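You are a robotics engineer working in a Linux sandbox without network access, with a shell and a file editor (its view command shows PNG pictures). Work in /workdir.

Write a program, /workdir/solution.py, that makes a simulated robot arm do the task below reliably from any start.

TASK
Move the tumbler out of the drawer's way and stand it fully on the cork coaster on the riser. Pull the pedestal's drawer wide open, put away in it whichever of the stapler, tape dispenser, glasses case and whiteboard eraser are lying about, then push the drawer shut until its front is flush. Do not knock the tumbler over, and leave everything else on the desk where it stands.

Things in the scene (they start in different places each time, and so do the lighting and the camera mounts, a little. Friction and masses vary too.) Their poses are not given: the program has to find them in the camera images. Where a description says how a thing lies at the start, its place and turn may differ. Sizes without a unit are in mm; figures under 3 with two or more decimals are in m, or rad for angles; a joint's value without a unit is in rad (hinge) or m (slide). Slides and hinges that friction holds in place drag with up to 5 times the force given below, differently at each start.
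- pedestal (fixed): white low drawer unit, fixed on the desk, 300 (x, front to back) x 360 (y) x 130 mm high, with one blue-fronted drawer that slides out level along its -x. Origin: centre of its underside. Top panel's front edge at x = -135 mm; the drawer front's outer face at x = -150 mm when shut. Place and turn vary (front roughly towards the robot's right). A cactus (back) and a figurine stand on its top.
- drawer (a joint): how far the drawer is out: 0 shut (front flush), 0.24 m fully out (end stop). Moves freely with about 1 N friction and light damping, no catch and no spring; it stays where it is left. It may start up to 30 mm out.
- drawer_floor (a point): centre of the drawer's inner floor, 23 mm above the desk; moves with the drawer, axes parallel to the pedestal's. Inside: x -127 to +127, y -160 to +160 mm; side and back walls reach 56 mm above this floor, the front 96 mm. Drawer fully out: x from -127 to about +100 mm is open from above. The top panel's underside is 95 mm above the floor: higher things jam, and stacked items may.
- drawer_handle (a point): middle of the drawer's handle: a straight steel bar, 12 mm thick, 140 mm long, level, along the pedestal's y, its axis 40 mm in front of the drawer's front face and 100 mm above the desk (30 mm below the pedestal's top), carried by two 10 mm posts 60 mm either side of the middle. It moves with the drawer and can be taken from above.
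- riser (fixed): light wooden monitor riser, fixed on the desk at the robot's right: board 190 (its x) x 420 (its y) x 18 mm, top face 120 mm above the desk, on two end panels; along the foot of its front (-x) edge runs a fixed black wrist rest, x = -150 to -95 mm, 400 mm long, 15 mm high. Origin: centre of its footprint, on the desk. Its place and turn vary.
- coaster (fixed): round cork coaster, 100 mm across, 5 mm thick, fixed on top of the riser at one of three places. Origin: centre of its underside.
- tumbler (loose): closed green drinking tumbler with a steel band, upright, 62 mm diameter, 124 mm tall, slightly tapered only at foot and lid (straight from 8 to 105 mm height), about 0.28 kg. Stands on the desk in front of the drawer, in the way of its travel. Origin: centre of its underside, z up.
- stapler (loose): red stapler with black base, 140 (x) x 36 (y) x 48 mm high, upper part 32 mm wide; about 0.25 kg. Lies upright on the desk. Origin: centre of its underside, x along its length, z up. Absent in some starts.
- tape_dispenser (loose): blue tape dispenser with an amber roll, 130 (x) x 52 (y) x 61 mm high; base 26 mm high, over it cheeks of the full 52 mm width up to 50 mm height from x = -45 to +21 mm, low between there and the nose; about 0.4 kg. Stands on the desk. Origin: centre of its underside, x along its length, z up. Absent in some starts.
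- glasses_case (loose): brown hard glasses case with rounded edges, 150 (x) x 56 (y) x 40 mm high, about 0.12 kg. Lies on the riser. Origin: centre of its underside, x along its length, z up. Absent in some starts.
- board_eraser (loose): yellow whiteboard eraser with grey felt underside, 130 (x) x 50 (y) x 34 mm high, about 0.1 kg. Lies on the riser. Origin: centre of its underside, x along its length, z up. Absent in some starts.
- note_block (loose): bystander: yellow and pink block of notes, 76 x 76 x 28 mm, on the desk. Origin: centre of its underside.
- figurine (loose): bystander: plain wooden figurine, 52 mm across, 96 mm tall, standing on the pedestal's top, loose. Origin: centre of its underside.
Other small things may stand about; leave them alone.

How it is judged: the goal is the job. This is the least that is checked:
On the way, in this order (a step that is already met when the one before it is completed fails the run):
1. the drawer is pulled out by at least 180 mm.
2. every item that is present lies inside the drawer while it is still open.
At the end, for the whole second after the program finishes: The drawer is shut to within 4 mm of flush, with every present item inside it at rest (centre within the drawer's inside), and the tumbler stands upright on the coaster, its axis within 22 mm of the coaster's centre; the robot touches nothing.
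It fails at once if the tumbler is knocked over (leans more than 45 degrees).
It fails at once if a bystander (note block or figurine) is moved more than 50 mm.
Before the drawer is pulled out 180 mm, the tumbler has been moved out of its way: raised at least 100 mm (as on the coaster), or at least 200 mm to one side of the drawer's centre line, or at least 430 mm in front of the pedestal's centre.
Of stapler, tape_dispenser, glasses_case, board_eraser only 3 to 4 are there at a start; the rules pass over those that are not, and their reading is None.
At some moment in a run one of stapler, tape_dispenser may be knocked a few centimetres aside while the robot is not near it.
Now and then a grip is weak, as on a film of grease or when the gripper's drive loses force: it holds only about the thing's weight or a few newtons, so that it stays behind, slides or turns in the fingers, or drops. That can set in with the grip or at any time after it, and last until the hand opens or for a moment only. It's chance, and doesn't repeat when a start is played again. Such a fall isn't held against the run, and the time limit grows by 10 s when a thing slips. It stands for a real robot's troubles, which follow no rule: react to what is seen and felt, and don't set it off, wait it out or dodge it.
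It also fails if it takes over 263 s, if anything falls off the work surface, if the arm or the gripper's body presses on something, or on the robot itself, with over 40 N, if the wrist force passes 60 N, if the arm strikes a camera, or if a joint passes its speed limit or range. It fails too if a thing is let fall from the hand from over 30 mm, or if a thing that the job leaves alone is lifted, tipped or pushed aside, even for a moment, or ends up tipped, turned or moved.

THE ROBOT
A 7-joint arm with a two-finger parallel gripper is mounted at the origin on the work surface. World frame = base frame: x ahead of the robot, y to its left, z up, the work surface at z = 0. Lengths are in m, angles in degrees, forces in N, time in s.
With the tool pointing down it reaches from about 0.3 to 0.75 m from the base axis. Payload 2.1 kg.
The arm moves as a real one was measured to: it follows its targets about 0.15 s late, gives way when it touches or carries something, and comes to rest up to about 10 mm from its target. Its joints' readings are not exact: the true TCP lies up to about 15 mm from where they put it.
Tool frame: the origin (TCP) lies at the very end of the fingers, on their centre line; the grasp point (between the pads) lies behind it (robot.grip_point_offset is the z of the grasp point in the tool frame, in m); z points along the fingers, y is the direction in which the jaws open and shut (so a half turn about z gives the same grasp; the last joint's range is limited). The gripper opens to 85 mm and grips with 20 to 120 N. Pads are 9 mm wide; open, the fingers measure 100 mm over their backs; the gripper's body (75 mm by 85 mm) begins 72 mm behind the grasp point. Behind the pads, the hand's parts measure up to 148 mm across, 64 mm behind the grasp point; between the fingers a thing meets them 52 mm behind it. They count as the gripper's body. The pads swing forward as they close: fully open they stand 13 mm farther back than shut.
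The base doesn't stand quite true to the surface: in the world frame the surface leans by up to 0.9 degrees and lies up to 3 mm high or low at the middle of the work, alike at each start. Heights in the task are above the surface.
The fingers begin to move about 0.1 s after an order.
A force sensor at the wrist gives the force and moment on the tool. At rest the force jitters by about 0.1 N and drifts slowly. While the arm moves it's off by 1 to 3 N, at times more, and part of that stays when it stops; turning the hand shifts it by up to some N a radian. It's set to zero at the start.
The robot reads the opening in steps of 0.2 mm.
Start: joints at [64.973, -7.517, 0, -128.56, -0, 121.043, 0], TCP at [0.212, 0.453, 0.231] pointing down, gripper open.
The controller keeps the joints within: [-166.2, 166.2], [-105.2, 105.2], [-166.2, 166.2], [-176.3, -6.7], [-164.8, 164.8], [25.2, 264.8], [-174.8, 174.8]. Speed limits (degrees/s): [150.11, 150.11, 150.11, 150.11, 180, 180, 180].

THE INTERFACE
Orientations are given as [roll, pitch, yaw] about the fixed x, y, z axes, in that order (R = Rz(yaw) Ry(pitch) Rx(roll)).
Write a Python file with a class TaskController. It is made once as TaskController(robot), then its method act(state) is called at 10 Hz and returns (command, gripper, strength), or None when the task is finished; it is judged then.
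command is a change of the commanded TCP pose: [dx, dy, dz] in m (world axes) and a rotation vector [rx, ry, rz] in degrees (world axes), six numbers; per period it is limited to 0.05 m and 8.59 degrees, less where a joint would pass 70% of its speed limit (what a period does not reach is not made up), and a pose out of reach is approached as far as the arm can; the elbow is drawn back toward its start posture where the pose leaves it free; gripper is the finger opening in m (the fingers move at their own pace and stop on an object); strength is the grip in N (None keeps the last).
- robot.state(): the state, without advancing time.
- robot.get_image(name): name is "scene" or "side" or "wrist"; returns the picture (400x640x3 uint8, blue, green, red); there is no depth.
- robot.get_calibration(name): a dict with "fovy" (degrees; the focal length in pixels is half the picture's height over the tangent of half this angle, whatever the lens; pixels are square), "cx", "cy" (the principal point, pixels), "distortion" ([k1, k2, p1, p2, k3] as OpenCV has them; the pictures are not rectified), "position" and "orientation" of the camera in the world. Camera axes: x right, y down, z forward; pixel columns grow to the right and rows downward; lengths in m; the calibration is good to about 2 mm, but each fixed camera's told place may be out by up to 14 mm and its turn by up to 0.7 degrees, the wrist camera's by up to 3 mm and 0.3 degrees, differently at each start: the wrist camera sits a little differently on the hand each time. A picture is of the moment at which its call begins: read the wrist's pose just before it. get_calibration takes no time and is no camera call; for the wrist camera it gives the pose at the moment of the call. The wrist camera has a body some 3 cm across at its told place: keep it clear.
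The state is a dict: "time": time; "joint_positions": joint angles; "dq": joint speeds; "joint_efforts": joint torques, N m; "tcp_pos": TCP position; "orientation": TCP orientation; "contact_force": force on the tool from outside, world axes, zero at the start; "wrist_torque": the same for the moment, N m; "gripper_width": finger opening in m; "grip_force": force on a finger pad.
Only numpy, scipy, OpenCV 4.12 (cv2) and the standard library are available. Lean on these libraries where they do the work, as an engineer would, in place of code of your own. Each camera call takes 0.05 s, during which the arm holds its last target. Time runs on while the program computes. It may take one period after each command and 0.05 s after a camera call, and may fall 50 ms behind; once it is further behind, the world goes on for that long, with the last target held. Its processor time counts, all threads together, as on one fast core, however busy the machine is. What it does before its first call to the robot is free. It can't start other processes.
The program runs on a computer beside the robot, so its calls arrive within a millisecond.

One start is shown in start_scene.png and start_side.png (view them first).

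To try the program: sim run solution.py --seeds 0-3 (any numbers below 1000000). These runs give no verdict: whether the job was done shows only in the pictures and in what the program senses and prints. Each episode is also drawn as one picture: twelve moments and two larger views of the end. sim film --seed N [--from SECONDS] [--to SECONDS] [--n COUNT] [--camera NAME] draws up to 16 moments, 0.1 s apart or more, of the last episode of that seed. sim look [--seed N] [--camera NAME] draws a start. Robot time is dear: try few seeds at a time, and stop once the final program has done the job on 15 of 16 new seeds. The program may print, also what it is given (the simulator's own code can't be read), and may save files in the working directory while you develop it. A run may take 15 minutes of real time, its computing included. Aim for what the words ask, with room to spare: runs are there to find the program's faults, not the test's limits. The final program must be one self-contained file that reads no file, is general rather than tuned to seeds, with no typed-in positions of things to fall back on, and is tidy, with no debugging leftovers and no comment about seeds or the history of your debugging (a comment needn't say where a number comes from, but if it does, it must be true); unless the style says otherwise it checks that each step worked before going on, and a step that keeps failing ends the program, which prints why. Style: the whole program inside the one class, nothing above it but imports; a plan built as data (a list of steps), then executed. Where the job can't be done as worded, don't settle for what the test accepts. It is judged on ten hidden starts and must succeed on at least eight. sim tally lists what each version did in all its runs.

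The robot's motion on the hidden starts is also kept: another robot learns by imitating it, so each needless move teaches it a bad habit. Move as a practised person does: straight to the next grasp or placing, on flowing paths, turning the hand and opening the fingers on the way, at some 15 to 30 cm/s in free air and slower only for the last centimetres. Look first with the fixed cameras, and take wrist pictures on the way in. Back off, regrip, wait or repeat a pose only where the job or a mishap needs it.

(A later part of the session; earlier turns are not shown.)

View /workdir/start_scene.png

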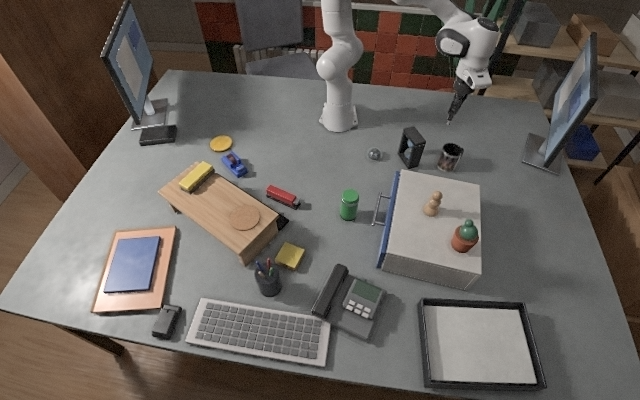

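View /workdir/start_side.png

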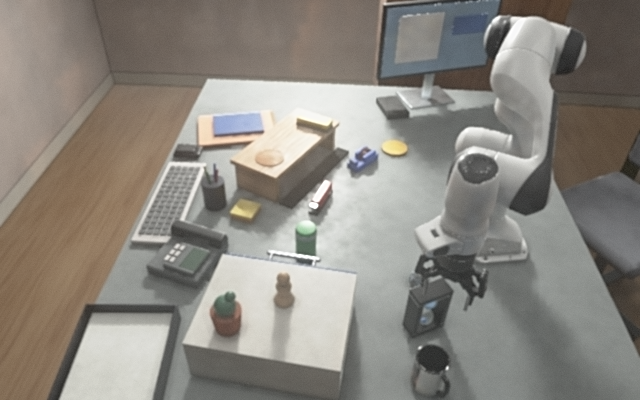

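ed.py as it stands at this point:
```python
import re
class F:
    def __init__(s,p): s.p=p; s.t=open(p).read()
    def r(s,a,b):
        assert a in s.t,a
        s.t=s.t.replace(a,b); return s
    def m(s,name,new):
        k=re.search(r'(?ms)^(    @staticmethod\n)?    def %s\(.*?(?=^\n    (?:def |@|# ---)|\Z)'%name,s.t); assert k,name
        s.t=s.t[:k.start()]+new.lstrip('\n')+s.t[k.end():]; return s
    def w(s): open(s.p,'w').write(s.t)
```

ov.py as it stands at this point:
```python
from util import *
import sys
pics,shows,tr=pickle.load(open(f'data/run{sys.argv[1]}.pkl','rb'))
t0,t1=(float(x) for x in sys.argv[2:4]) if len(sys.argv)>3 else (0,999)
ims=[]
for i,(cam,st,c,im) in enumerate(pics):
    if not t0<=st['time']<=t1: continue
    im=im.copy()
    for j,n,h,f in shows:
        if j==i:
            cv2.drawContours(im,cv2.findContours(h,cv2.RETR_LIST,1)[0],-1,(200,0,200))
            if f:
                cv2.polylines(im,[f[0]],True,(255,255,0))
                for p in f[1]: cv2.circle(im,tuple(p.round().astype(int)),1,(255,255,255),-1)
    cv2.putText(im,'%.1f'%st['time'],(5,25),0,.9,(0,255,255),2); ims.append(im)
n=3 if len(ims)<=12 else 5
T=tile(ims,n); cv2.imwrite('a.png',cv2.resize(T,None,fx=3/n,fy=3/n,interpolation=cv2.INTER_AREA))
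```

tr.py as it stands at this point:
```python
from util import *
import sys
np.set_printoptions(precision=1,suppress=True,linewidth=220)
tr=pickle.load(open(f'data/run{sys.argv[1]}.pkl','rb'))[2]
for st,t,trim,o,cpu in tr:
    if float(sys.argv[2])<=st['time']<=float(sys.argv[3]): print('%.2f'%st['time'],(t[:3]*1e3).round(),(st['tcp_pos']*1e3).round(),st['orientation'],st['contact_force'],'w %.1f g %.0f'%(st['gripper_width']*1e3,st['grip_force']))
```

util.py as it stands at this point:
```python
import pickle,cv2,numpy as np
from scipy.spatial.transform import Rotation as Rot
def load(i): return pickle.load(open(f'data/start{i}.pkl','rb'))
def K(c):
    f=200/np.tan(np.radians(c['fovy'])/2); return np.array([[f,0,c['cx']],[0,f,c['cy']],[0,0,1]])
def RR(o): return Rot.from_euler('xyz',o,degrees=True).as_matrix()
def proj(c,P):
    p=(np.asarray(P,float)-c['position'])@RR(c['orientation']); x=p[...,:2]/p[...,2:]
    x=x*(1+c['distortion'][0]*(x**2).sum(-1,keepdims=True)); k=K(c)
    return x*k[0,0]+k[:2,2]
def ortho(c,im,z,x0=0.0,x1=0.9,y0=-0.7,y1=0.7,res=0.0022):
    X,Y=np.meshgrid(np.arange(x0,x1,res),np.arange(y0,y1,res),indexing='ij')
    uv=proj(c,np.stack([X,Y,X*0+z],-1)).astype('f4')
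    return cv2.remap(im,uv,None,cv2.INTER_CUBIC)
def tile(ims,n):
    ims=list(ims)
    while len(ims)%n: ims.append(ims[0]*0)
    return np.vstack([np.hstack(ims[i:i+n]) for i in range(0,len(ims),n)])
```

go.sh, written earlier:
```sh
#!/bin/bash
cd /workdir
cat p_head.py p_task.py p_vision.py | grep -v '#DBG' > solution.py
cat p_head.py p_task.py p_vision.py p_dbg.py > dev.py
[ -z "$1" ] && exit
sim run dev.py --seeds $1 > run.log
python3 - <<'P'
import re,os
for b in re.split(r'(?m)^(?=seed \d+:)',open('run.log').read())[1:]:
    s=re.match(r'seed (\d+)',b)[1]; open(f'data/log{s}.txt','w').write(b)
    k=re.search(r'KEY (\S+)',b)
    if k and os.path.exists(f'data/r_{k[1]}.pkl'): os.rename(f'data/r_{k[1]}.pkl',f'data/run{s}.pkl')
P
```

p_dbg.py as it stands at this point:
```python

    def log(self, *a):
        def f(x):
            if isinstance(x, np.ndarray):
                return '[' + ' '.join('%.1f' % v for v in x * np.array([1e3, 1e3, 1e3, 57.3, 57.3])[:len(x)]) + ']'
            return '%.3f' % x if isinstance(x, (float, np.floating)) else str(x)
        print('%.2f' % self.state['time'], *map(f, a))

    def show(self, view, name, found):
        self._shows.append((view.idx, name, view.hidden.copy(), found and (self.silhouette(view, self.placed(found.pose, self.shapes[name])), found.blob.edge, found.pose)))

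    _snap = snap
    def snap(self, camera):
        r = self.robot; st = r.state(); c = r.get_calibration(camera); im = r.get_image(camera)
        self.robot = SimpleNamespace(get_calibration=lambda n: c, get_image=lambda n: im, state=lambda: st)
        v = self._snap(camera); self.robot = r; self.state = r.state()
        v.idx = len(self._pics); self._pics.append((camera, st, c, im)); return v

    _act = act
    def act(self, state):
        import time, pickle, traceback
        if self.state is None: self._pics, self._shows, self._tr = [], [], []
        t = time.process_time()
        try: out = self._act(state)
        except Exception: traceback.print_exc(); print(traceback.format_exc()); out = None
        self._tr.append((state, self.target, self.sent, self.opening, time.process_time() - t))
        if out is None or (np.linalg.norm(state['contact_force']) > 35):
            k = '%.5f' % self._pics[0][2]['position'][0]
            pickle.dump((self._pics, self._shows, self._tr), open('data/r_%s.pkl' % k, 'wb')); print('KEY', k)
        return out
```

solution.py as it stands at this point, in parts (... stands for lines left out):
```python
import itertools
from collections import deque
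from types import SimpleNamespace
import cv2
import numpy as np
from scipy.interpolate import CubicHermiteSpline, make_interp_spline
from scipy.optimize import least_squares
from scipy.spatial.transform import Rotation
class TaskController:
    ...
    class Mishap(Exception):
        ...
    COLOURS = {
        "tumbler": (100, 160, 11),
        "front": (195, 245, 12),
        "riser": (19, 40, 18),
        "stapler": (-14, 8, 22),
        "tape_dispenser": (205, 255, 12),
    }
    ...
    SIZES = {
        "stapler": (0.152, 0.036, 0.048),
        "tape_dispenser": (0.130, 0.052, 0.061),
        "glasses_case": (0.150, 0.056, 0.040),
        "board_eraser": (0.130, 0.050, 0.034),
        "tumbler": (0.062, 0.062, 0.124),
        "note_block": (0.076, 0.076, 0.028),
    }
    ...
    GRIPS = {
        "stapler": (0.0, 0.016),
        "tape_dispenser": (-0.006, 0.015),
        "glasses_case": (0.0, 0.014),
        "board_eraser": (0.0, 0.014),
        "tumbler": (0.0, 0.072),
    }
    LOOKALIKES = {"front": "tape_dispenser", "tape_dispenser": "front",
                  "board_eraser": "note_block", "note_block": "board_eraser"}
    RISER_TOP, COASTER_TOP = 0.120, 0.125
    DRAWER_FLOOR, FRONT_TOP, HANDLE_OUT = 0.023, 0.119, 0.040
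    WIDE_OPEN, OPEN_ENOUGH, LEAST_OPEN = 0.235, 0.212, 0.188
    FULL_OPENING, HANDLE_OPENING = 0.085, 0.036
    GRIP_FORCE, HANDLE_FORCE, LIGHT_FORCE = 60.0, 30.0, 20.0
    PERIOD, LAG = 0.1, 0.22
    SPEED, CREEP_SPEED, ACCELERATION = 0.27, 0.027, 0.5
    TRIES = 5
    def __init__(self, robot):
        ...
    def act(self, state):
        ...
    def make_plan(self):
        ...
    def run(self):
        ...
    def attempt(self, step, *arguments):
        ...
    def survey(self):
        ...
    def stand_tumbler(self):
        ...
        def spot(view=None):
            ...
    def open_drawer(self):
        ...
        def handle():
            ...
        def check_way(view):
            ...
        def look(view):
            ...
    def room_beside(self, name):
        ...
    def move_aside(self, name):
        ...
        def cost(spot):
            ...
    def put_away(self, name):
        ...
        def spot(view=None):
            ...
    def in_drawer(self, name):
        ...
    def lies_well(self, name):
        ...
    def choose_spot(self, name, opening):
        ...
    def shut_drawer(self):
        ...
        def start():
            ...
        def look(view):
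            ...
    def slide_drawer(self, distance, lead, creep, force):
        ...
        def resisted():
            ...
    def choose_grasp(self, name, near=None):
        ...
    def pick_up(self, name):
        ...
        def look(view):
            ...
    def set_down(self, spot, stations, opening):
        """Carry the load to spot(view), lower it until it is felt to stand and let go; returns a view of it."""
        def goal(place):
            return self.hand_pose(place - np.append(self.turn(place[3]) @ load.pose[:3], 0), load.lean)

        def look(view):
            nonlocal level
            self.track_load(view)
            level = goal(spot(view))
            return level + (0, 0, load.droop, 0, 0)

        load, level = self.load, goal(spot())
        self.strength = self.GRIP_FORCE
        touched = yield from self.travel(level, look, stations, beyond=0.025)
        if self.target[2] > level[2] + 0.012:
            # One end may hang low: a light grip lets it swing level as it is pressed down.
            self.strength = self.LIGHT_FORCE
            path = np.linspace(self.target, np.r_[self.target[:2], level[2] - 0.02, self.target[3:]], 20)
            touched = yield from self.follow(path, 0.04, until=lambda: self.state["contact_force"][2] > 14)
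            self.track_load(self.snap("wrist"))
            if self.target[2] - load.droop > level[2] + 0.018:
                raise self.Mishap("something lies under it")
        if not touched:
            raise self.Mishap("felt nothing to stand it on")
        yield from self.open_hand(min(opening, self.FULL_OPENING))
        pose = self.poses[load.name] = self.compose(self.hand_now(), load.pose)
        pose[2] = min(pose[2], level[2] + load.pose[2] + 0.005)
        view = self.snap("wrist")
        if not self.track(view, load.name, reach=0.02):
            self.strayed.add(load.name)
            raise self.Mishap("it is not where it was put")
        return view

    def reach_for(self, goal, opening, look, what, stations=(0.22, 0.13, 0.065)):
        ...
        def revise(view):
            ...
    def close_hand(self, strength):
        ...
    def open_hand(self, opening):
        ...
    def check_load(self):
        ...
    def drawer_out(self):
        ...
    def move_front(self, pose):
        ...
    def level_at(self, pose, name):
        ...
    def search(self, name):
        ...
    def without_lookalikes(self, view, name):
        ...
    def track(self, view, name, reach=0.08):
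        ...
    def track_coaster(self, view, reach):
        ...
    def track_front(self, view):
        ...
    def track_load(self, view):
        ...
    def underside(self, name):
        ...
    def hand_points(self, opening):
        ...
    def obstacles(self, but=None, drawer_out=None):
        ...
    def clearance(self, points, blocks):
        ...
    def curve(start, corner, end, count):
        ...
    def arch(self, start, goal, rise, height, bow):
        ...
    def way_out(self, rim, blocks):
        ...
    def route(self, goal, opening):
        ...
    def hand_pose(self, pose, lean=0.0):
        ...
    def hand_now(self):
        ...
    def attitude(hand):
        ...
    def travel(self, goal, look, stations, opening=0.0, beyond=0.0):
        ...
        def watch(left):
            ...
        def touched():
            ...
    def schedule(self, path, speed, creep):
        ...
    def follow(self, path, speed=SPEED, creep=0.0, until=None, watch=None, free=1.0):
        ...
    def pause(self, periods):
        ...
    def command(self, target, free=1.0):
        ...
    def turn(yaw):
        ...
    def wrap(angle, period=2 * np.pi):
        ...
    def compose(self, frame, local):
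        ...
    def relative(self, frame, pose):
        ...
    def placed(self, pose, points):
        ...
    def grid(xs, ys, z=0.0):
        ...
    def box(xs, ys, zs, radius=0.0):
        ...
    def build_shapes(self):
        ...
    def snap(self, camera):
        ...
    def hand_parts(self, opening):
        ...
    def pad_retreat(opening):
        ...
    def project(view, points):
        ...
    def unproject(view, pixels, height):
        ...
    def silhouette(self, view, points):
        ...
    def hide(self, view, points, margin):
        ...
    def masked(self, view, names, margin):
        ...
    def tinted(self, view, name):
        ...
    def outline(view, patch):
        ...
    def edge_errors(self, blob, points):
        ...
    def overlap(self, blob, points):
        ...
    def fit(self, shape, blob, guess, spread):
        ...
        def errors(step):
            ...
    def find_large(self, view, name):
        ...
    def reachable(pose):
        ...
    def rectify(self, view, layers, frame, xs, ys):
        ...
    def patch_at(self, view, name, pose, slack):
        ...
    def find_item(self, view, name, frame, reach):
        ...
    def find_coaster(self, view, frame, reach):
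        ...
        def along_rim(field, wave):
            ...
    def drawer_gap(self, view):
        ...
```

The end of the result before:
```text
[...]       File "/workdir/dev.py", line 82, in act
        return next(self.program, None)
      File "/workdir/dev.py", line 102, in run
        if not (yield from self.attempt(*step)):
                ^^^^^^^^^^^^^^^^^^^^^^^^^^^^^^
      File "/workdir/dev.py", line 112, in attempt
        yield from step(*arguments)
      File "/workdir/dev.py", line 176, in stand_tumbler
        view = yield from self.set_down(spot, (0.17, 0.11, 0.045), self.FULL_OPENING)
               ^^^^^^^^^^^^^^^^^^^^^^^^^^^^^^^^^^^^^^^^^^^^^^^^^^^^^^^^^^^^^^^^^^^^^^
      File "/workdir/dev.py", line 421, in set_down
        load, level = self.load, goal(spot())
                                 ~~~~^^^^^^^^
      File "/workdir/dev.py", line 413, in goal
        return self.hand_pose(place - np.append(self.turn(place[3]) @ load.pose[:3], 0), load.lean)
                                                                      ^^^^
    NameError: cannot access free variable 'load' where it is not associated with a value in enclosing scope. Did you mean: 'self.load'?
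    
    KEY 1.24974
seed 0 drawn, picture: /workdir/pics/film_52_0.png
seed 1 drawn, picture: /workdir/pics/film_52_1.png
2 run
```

```bash
cd /workdir; sed -i 's/traceback.print_exc(); print(traceback.format_exc())/print(traceback.format_exc()[-600:])/' p_dbg.py; python3 - <<'E'
from ed import F
F('p_task.py').r('''        load, level = self.load, goal(spot())
        self.strength = self.GRIP_FORCE
''','''        load, self.strength = self.load, self.GRIP_FORCE
        level = goal(spot())
''').w()
E
./go.sh 0; grep -v " grasp" run.log
```

```text
seed 0: ran (60.07 s, 0.22 s of it while the program computed)
  peaks (forces smoothed over 0.04 s; joint_speed as a share of its limit): {'wrist_N': 15.32, 'joint_speed': 0.41}
  printed:
    0.00 STEP survey
    0.05 survey tumbler [455.4 121.4 0.0 82.8] front [515.9 279.2 0.0 81.2] riser [576.8 -403.9 0.0 322.0] stapler [424.7 -28.8 0.0 443.6] tape_dispenser [342.6 -238.6 0.0 421.2] glasses_case [481.6 -477.6 120.0 147.3] board_eraser [565.2 -377.8 120.0 314.0] note_block [665.7 -90.7 0.0 408.0] coaster [641.9 -272.0 125.0 322.0]
    0.28 STEP stand_tumbler
    0.28 route 1 0.233 0.000 -0.003
    2.02   track tumbler [489.9 122.1 0.0 82.8] 0.864 19.168 72
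    2.27   track tumbler [487.2 121.5 0.0 82.8] 0.955 5.182 72
    2.62   track tumbler [482.7 120.0 0.0 82.8] 0.964 6.108 72
    3.73 closed 0.060 66.889 [0.7 0.0 0.2 -0.2]
    3.73 route 1 0.276 0.000 -0.003
    6.08   load [0.3 0.0 -66.1 0.0] [0.2 1.3 -68.3 -0.0 2.1] 0.983 3.294 27
    6.08   coaster [666.2 -283.7 125.0 322.0] 0.482
    6.33   load [0.2 1.3 -66.1 0.0] [1.4 0.6 -65.1 -0.0 -0.3] 0.989 2.002 26
    6.33   coaster [663.4 -284.1 125.0 322.0] 0.537
    6.58   load [1.4 0.6 -66.1 0.0] [7.8 3.6 -64.7 0.1 15.3] 0.951 11.993 23
    6.58   coaster [661.0 -287.2 125.0 322.0] 0.472
    7.17 touch True [-2.1 2.2 6.2 -0.6] 0.000
    7.53   track tumbler [662.1 -283.9 129.4 102.9] 0.939 17.366 54
    7.53   coaster [659.0 -283.2 125.0 322.0] 0.543
    7.53 on coaster [3.1 -0.7]
    7.53 STEP open_drawer
    7.58   track stapler [452.0 -29.8 0.0 443.9] 0.889 2.492 72
    7.58   track note_block [693.5 -92.3 0.0 497.9] 0.930 1.615 72
    7.58 route 1 0.261 0.000 -0.003
    10.32   front [551.1 269.9 0.0 83.6] 0.952 4.915 65
    10.32 gap 0.022
    10.32   track stapler [461.3 -42.5 0.0 447.0] 0.940 3.890 72
    10.32   track note_block [706.9 -103.4 0.0 588.1] 0.915 11.225 72
    10.68   front [551.2 270.9 0.0 82.8] 0.945 3.456 60
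    10.68 gap 0.024
    10.68   track stapler [462.4 -43.3 0.0 447.0] 0.937 4.650 72
    10.68   track note_block [709.9 -104.3 0.0 679.1] 0.894 11.516 72
    10.93   front [551.4 273.3 0.0 83.4] 0.900 4.879 59
    10.93 gap 0.024
    10.93   track stapler [461.8 -44.4 0.0 447.3] 0.953 3.104 64
    10.93   track note_block [709.5 -104.7 0.0 768.2] 0.886 13.858 69
    12.03 room 0.258 0.235 True
    14.22 slid False 0.236
    14.53 STEP put_away glasses_case
    14.53 route 1 0.214 0.000 -0.003
    16.68   track glasses_case [519.4 -505.0 120.0 325.2] 0.909 13.973 56
    17.02   track glasses_case [513.4 -500.8 120.0 323.3] 0.942 5.007 55
    17.27   track glasses_case [510.8 -494.3 120.0 325.7] 0.937 11.735 72
    18.48 closed 0.054 68.626 [0.3 2.2 2.0 0.4]
    18.48    spot [-0.0 0.0 0.0] 0.036 0.236
    18.48 route 8 0.203 0.060 -0.003
    21.73   load [0.9 0.0 -11.3 0.0] [-2.9 0.0 -7.1 0.5 -0.1] 0.991 2.444 42
    21.73   front [520.8 64.5 0.0 83.2] 0.942 4.554 52
    21.73    spot [-0.0 0.0 0.0] 0.036 0.235
    22.07   load [-2.9 0.0 -11.3 0.0] [-3.2 0.5 -8.1 0.7 -1.1] 0.990 2.647 41
    22.07   front [519.4 61.3 0.0 82.6] 0.857 17.588 44
    22.07    spot [-0.0 0.0 0.0] 0.037 0.238
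    23.48 touch True [-0.1 -1.7 -7.5 0.5] 0.000
    23.73   track glasses_case [581.4 193.4 14.8 83.1] 0.980 4.481 52
    23.73 in drawer [138.9 -44.6 14.8 0.5] -0.045
    23.73 STEP put_away board_eraser
    23.73 route 3 0.215 0.120 -0.000
    26.88   track board_eraser
    27.12   track board_eraser [598.8 -384.3 120.0 315.7] 0.976 1.351 40
    27.48   track board_eraser [591.4 -384.5 120.0 315.1] 0.891 23.106 72
    28.68 closed 0.048 64.103 [2.5 1.0 -0.7 0.0]
    28.68    spot [-0.0 0.0 0.0] 0.011 0.238
    28.68 route 6 0.179 0.120 -0.003
    31.73   load [-1.1 0.0 -9.7 0.0] [-4.5 -0.1 0.5 -0.2 1.3] 0.990 4.093 37
    31.73   front [520.3 68.0 0.0 83.1] 0.902 8.719 55
    31.73   track glasses_case [604.1 201.2 14.8 76.2] 0.875 13.908 47
    31.73    spot [-0.0 0.0 0.0] 0.011 0.232
    32.08   load [-4.5 -0.1 -9.7 0.0] [-6.2 0.1 -0.3 0.4 3.8] 0.990 3.094 36
    32.08   front [519.0 63.9 0.0 82.9] 0.864 18.955 41
    32.08   track glasses_case [594.9 195.7 14.8 83.6] 0.897 18.527 59
    32.08    spot [-0.0 0.0 0.0] 0.020 0.236
    33.48 touch True [-0.8 0.7 -6.8 0.1] 0.000
    33.73   track board_eraser [502.1 204.9 15.3 85.5] 0.922 16.685 45
    33.73 in drawer [137.8 34.3 15.3 2.6] 0.032
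    33.73 STEP put_away tape_dispenser
    33.73 route 7 0.146 0.000 -0.003
    35.77   track tape_dispenser [375.3 -244.4 0.0 602.4] 0.970 3.824 57
    36.12   track tape_dispenser [372.2 -245.9 0.0 783.0] 0.944 8.835 72
    36.38   track tape_dispenser [370.5 -244.2 0.0 783.1] 0.950 8.339 72
    37.58 closed 0.051 64.623 [0.9 0.0 -0.2 -0.2]
    37.58    spot [-0.0 0.0 0.0] 0.008 0.236
    37.58 route 10 0.194 0.000 -0.003
    38.3 s, put_away tape_dispenser: the tape_dispenser slipped from the fingers
    38.67 STEP put_away tape_dispenser
    38.83 search wrist 0.000 [383.6 -253.0 0.0 64.1] 0.959
    38.98 search wrist 0.000 [384.0 -252.1 0.0 64.1] 0.957
    38.98 route 1 0.127 0.000 -0.003
    39.12   track tape_dispenser [384.0 -252.6 0.0 63.8] 0.948 8.078 72
    39.38   track tape_dispenser [384.0 -252.3 0.0 63.8] 0.958 7.808 72
    39.83   track tape_dispenser [382.9 -250.8 0.0 63.9] 0.953 8.369 72
    41.02 closed 0.051 65.979 [0.7 -0.8 0.0 -0.0]
    41.02    spot [-0.0 0.0 0.0] 0.008 0.236
    41.02 route 10 0.194 0.000 -0.003
    43.27   load [6.4 0.0 -11.0 0.0] [6.2 -0.4 -11.1 -0.1 1.9] 0.995 0.410 20
    43.27   front [525.2 70.7 0.0 83.3] 0.877 17.891 65
    43.27   track glasses_case
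    43.27   track board_eraser
    43.27    spot [-0.0 0.0 0.0] 0.008 0.228
    43.62   load [6.2 -0.4 -11.0 0.0] [6.4 1.0 -7.8 0.7 2.0] 0.990 1.763 35
    43.62   front [519.4 69.6 0.0 82.9] 0.634 65.038 70
    43.62   track glasses_case [598.6 201.6 14.8 83.0] 0.813 35.132 65
    43.62   track board_eraser [518.5 207.0 15.3 260.1] 0.932 9.853 54
    43.62    spot [-0.0 0.0 0.0] 0.010 0.230
    44.83 touch True [-1.5 -0.3 -3.9 0.0] 0.000
    45.08   track tape_dispenser [430.4 216.8 19.0 83.9] 0.977 5.875 42
    45.08 in drawer [135.1 106.6 19.0 1.0] 0.106
    45.08 STEP put_away stapler
    45.08 route 7 0.149 0.000 -0.003
    46.33   track stapler [456.5 -31.6 0.0 447.5] 0.984 0.978 62
    46.58   track stapler [454.5 -32.4 0.0 447.4] 0.978 1.776 72
    46.92   track stapler [451.5 -32.1 0.0 447.4] 0.977 1.486 72
    48.12 closed 0.030 63.382 [-0.1 -0.0 -0.1 -0.1]
    48.12    spot [7.9 -1.0 0.0] 0.003 0.230
    48.12 way out [-0.0 -32.0 0.0]
    48.12 route 10 0.197 0.000 -0.003
    50.17   load [0.0 0.0 -14.3 0.0] [-0.7 -0.2 -12.3 -0.1 2.7] 0.984 2.240 33
    50.17   front [520.3 65.5 0.0 83.2] 0.890 11.596 67
    50.17   track glasses_case [589.1 198.4 14.8 83.3] 0.978 1.242 38
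    50.17   track board_eraser
    50.17   track tape_dispenser [435.6 212.1 19.0 256.9] 0.952 7.368 54
    50.17    spot [7.9 -0.9 0.0] 0.003 0.234
    50.52   load [-0.7 -0.2 -14.3 0.0] [-0.9 0.3 -14.1 -0.0 3.4] 0.989 1.120 34
    50.52   front [516.4 60.3 0.0 83.5] 0.858 27.707 69
    50.52   track glasses_case
    50.52   track board_eraser [506.9 199.8 15.3 261.1] 0.913 10.838 67
    50.52   track tape_dispenser [435.8 206.1 19.0 442.6] 0.938 14.390 72
    50.52    spot [7.9 -0.9 0.0] 0.003 0.240
    51.73 touch True [-0.9 -0.0 -0.2 0.2] 0.000
    51.98   track stapler [652.3 188.5 22.3 83.1] 0.975 3.047 48
    51.98 in drawer [142.8 -120.4 22.3 -0.4] -0.114
    51.98 STEP shut_drawer
    51.98 route 1 0.167 0.000 -0.003
    53.42   front [516.0 64.7 0.0 83.6] 0.903 19.703 62
    57.12 slid True 0.003
    58.67   front [552.5 298.8 0.0 83.6] 0.980 2.267 45
    58.67 shut True 0.003 None
    Done: the tumbler is on the coaster and the drawer is shut on tape_dispenser, board_eraser, glasses_case, stapler
    KEY 1.24354
seed 0 drawn, picture: /workdir/pics/film_53_0.png
1 run
```

View /workdir/pics/film_53_0.png

```bash
cd /workdir; sed -i 's/    if not t0<=st\[.time.\]<=t1: continue/    if not any(float(a)<=st["time"]<=float(b) for a,b in zip(sys.argv[2::2],sys.argv[3::2])): continue/' ov.py; python3 ov.py 0 6.4 6.5 27.2 27.4 31.8 32 36.1 36.3 43 43.6 50.3 50.5 53 60; python3 tr.py 0 37.2 38.5;  python3 tr.py 0 56 57.4
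```

View /workdir/a.png

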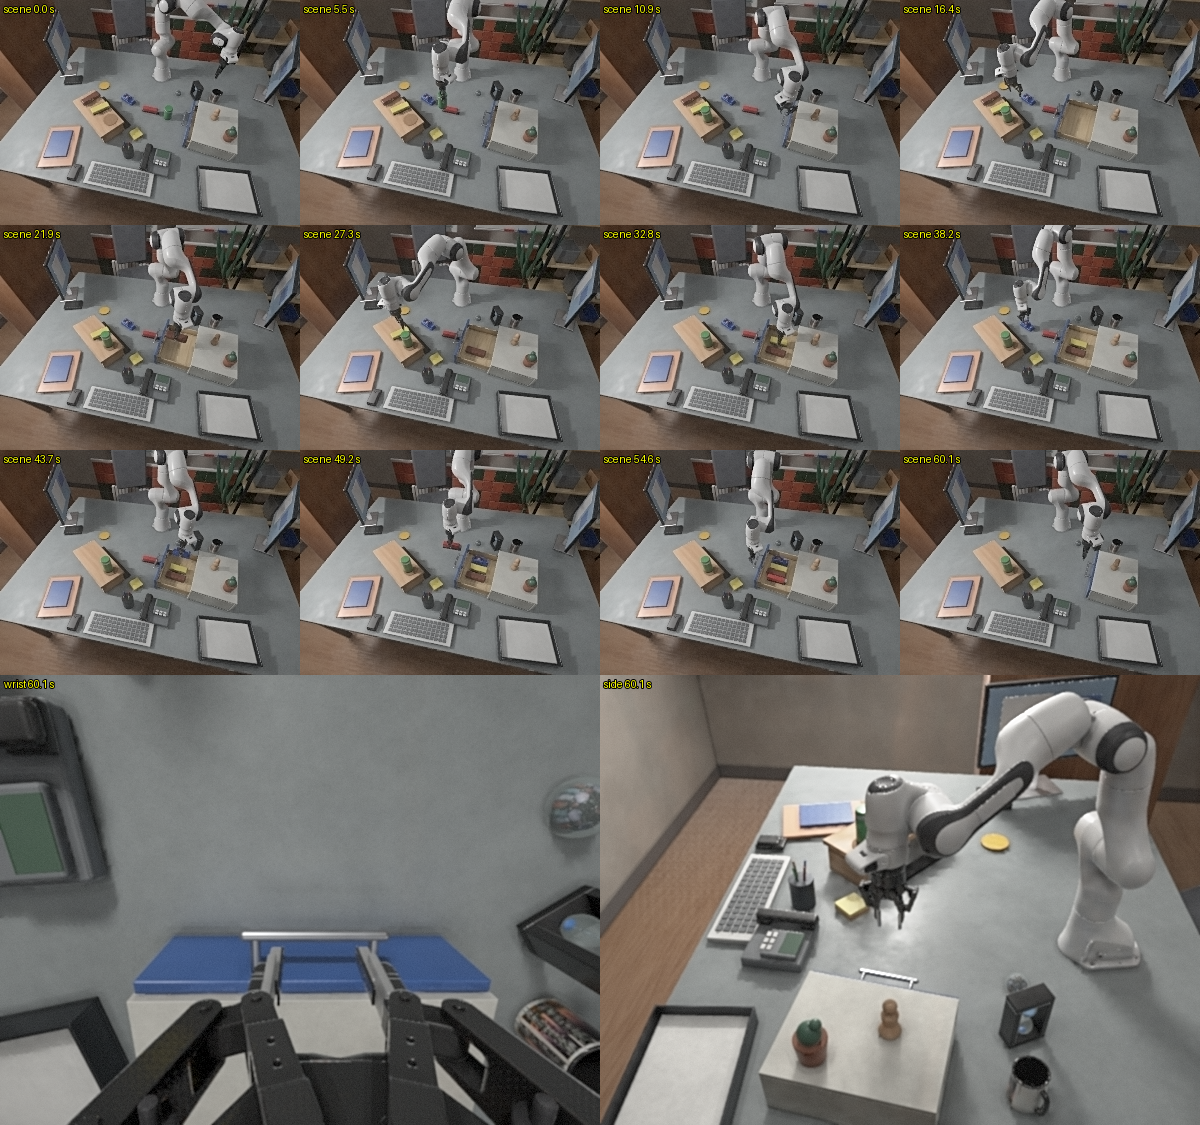

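```text
37.27 [ 368. -250.   11.] [ 366. -248.   10.] [-179.8    0.1   63. ] [ 0.3 -0.2  0.1] w 68.6 g 0
37.38 [ 368. -250.   11.] [ 367. -249.   10.] [-179.9    0.    63. ] [-0.3  0.4  2.1] w 53.6 g 1
37.48 [ 368. -250.   11.] [ 369. -250.   12.] [179.9  -0.1  62.9] [ 1.1 -0.7 -2.6] w 50.5 g 64
37.58 [ 368. -250.   14.] [ 369. -250.   11.] [179.9  -0.1  62.9] [ 0.2 -0.1 -0. ] w 50.5 g 65
37.67 [ 368. -250.   21.] [ 369. -250.   11.] [179.9  -0.2  62.9] [-0.9  0.4  3.4] w 50.5 g 65
37.77 [ 368. -250.   34.] [ 369. -249.   11.] [179.9  -0.2  62.8] [-0.3 -0.1 -0.1] w 51.1 g 41
37.88 [ 368. -250.   51.] [ 369. -250.   11.] [179.8  -0.3  62.9] [-0.2  0.3 -3.4] w 51.1 g 41
37.98 [ 368. -250.   73.] [ 372. -252.   15.] [179.4  -0.1  63.3] [ 0.6 -0.  -4.2] w 51.1 g 38
38.08 [ 368. -249.  100.] [ 377. -254.   27.] [179.   -0.   63.7] [ 0.   0.4 -2.8] w 51.1 g 26
38.17 [ 369. -241.  125.] [ 380. -255.   50.] [178.8  -0.2  63.9] [-0.6 -0.2 -2. ] w 49.2 g 36
38.27 [ 369. -241.  125.] [ 383. -255.   82.] [178.7  -0.5  63.9] [ 0.1  0.4 -0.8] w 26.3 g 0
38.38 [ 369. -241.  125.] [ 382. -249.  115.] [178.7  -0.8  63.9] [ 0.3 -1.7  2.8] w 2.2 g 0
38.48 [ 369. -241.  125.] [ 379. -242.  137.] [178.6  -1.1  64. ] [0.2 0.8 3.6] w 15.7 g 0
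56.02 [545. 235.  82.] [542. 224.  82.] [179.8  -0.8  83.8] [-2.5 -1.5  0.8] w 42.2 g 1
56.12 [546. 238.  82.] [543. 229.  82.] [179.9  -0.7  83.7] [-3.6 -1.7  0.2] w 42.2 g 1
56.23 [546. 241.  82.] [543. 233.  82.] [-179.9   -0.6   83.6] [-3.7 -2.4  0.1] w 42.2 g 1
56.33 [547. 244.  82.] [544. 237.  82.] [-179.9   -0.5   83.6] [-3.4 -2.  -0. ] w 42.2 g 1
56.42 [547. 247.  82.] [544. 241.  82.] [-179.9   -0.5   83.6] [-3.4 -2.1  0.4] w 42.2 g 1
56.52 [548. 249.  82.] [545. 244.  82.] [-179.9   -0.5   83.6] [-3.7 -3.7  1.2] w 42.2 g 2
56.62 [548. 252.  82.] [545. 244.  82.] [-179.7   -0.1   83.5] [-4.6 -4.3  1.3] w 42.2 g 3
56.73 [548. 255.  82.] [545. 244.  82.] [-179.6    0.1   83.4] [-4.9 -5.9  1.9] w 42.2 g 3
56.83 [549. 257.  82.] [545. 245.  82.] [-179.5    0.4   83.3] [-5.6 -8.   2.1] w 42.2 g 4
56.92 [549. 260.  82.] [545. 245.  82.] [-179.5    0.7   83.3] [ -6.1 -10.    2.7] w 42.2 g 5
57.02 [545. 245.  82.] [545. 245.  82.] [-179.4    1.    83.3] [ -6.9 -12.4   3.1] w 42.2 g 7
57.12 [544. 243.  83.] [545. 245.  82.] [-179.3    1.3   83.3] [ -7.  -12.6   3.5] w 42.2 g 7
57.23 [543. 236.  86.] [545. 244.  82.] [-179.3    1.3   83.2] [-6.8 -4.5  3.6] w 42.2 g 3
57.33 [542. 229.  96.] [545. 243.  82.] [-179.3    1.4   83.2] [-4.  -1.7  1.5] w 42.2 g 1
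```

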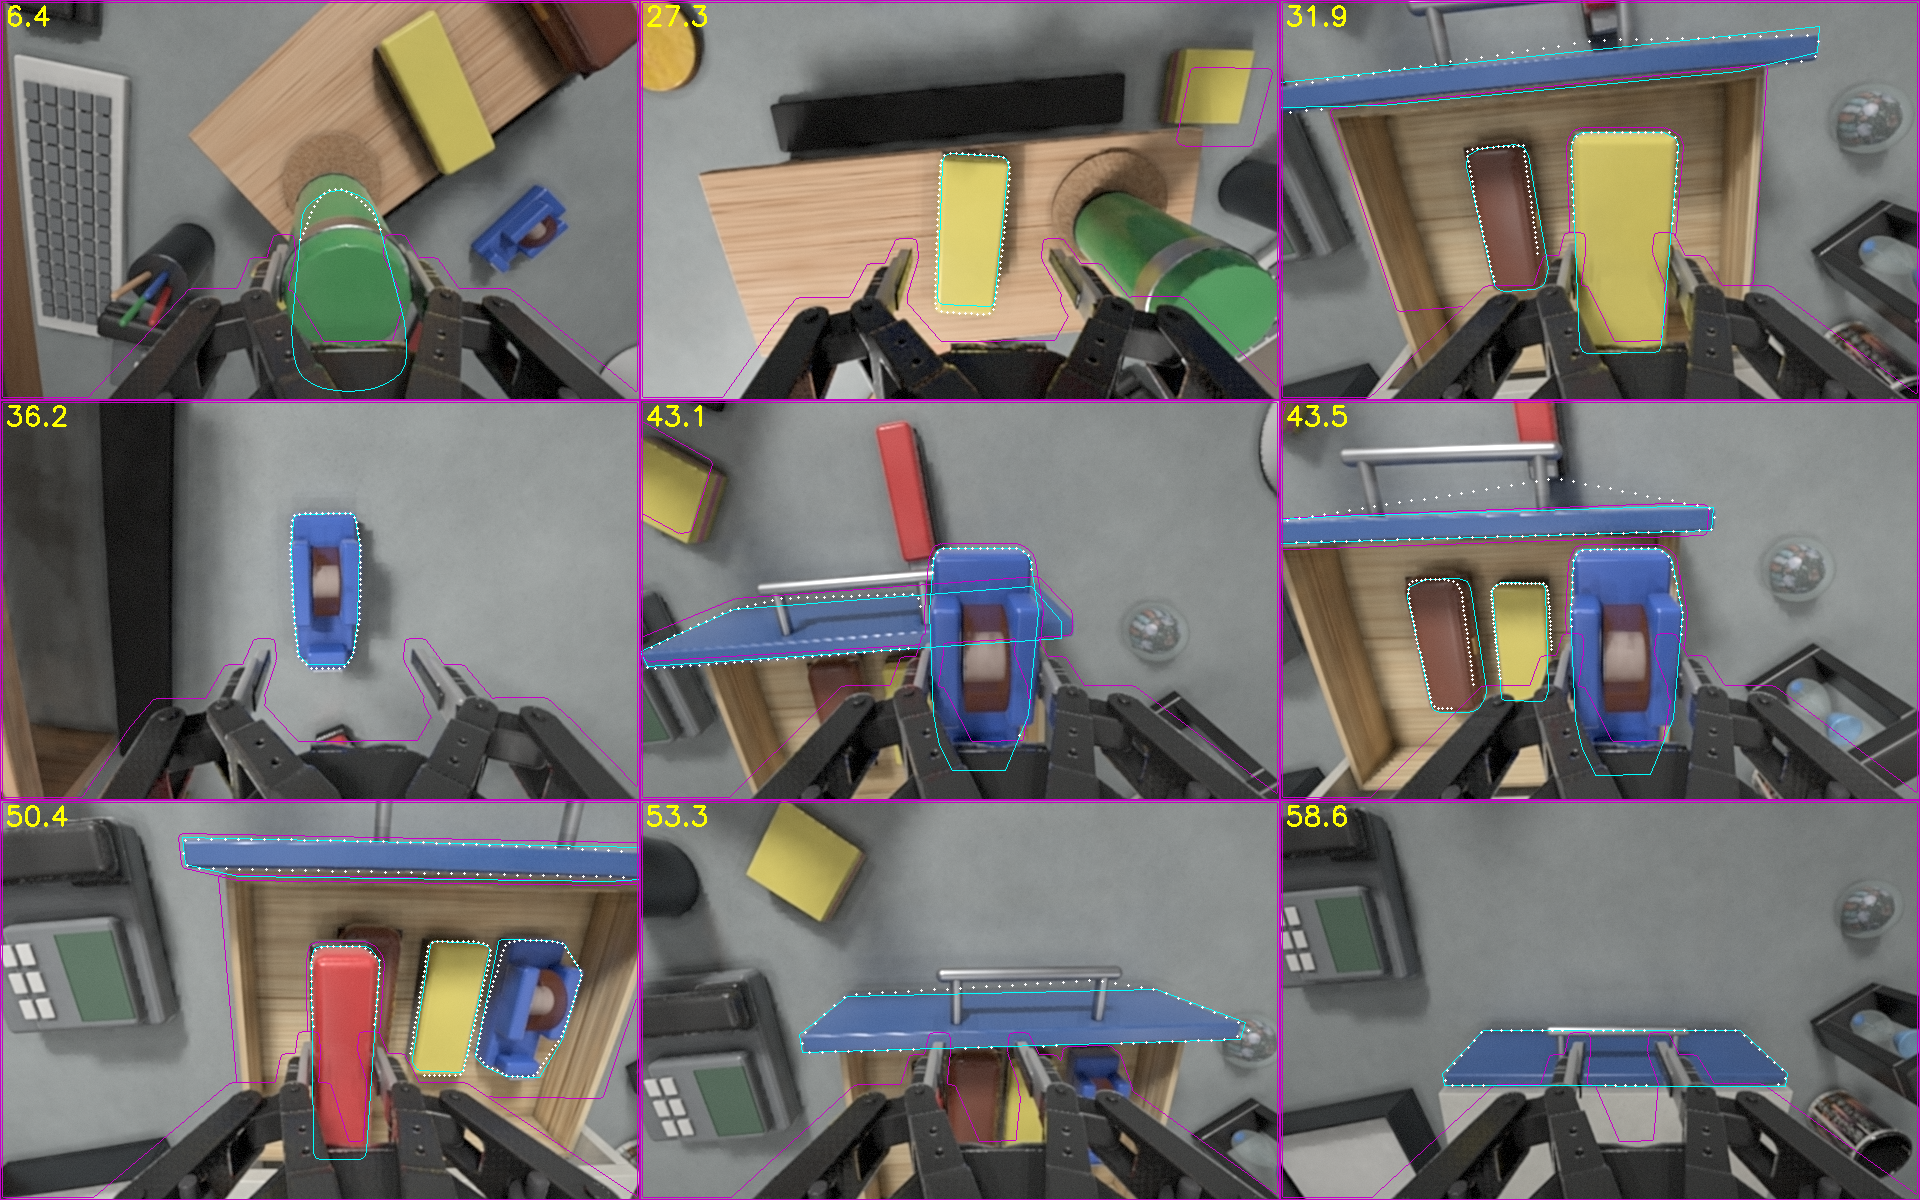

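```bash
cd /workdir; cp data/run0.pkl data/run0b.pkl; cat > reg.py <<'E'
from util import *
import sys
from scipy.ndimage import gaussian_filter1d as G
np.set_printoptions(precision=3,suppress=True,linewidth=220)
Xs=[];Ys=[]
for f in sys.argv[1:]:
    tr=pickle.load(open(f'data/run{f}.pkl','rb'))[2][:-1]
    T=np.array([s[0]['time'] for s in tr]);Tc=np.r_[T[1:]-.1,T[-1]];t=np.arange(0,T[-1],.05)
    def six(p,R):
        z=-R.as_matrix()[:,:,2];return np.c_[p,z[:,:2]]
    x=six([s[0]['tcp_pos'] for s in tr],Rot.from_euler('xyz',[s[0]['orientation'] for s in tr],degrees=True));u=six([s[2][0] for s in tr],Rot.concatenate([s[2][1] for s in tr]))
    x=G(np.array([np.interp(t+.22,T,c) for c in x.T]).T,1,axis=0);u=G(np.array([np.interp(t,Tc,c) for c in u.T]).T,1,axis=0)
    az=np.arctan2(x[:,1],x[:,0]);c,s=np.cos(az),np.sin(az)
    cyl=lambda a:np.c_[a[:,0]*c+a[:,1]*s,a[:,1]*c-a[:,0]*s,a[:,2],a[:,3]*c+a[:,4]*s,a[:,4]*c-a[:,3]*s]
    v=np.gradient(x,t,axis=0);a=G(np.gradient(v,t,axis=0),1,axis=0);v=cyl(v)[:,:3];a=cyl(a)[:,:3];sp=np.linalg.norm(v,axis=1,keepdims=True)
    m=sp[:,0]>.02
    Xs.append(np.c_[v,v/np.hypot(sp,.02),a][m]);Ys.append(cyl(u-x)[m])
X=np.vstack(Xs);Y=np.vstack(Ys)
for cols in(range(9),range(6),range(3),range(3,6)):
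    B=np.linalg.lstsq(X[:,cols],Y,rcond=None)[0];print(B.T*1e3//.1/10,Y.std(0)*1e3,(Y-X[:,cols]@B).std(0)*1e3)
E
python3 reg.py 0a 0b
```

```text
[[  43.4   12.5  -20.2    6.3   -2.4   -4.5    4.7    0.3   -0.6]
 [  10.8   -4.    -0.5   -1.5    4.5    0.4    0.9    2.7    0.3]
 [  -7.6    1.3   45.    -0.4    0.     0.3   -4.2    0.3    6.8]
 [ 240.  -111.9   19.9  -19.4   22.2   14.8  -21.6   -0.3  -16.8]
 [ -64.2   22.9   -5.6   12.6    0.8   -1.    -2.1   -5.1   -2.8]] [ 9.016  3.74   6.414 22.864 14.054] [ 2.502  2.986  2.443 11.533 13.245]
[[  43.6   12.2  -22.5    6.2   -2.3   -4.3]
 [   9.2   -4.1   -1.4   -1.2    4.5    0.4]
 [ -29.2    9.6   48.4    5.5   -1.9   -0.2]
 [ 302.6 -134.7   24.9  -35.8   27.2   14.8]
 [ -54.4   20.4   -4.3   10.2    1.4   -1. ]] [ 9.016  3.74   6.414 22.864 14.054] [ 2.728  3.048  3.409 14.311 13.331]
[[ 67.7   2.8 -43.3]
 [  5.3  14.9   1.2]
 [ -6.7   1.9  48.1]
 [163.2 -22.4  97.2]
 [-12.3  26.6  -8.2]] [ 9.016  3.74   6.414 22.864 14.054] [ 3.019  3.086  3.438 15.222 13.383]
[[16.   0.2 -7.9]
 [ 0.9  3.6  0.2]
 [-2.2  0.3  7. ]
 [30.9 -5.1 17. ]
 [-1.8  6.3 -1.4]] [ 9.016  3.74   6.414 22.864 14.054] [ 3.39   3.036  4.165 16.766 13.413]
```

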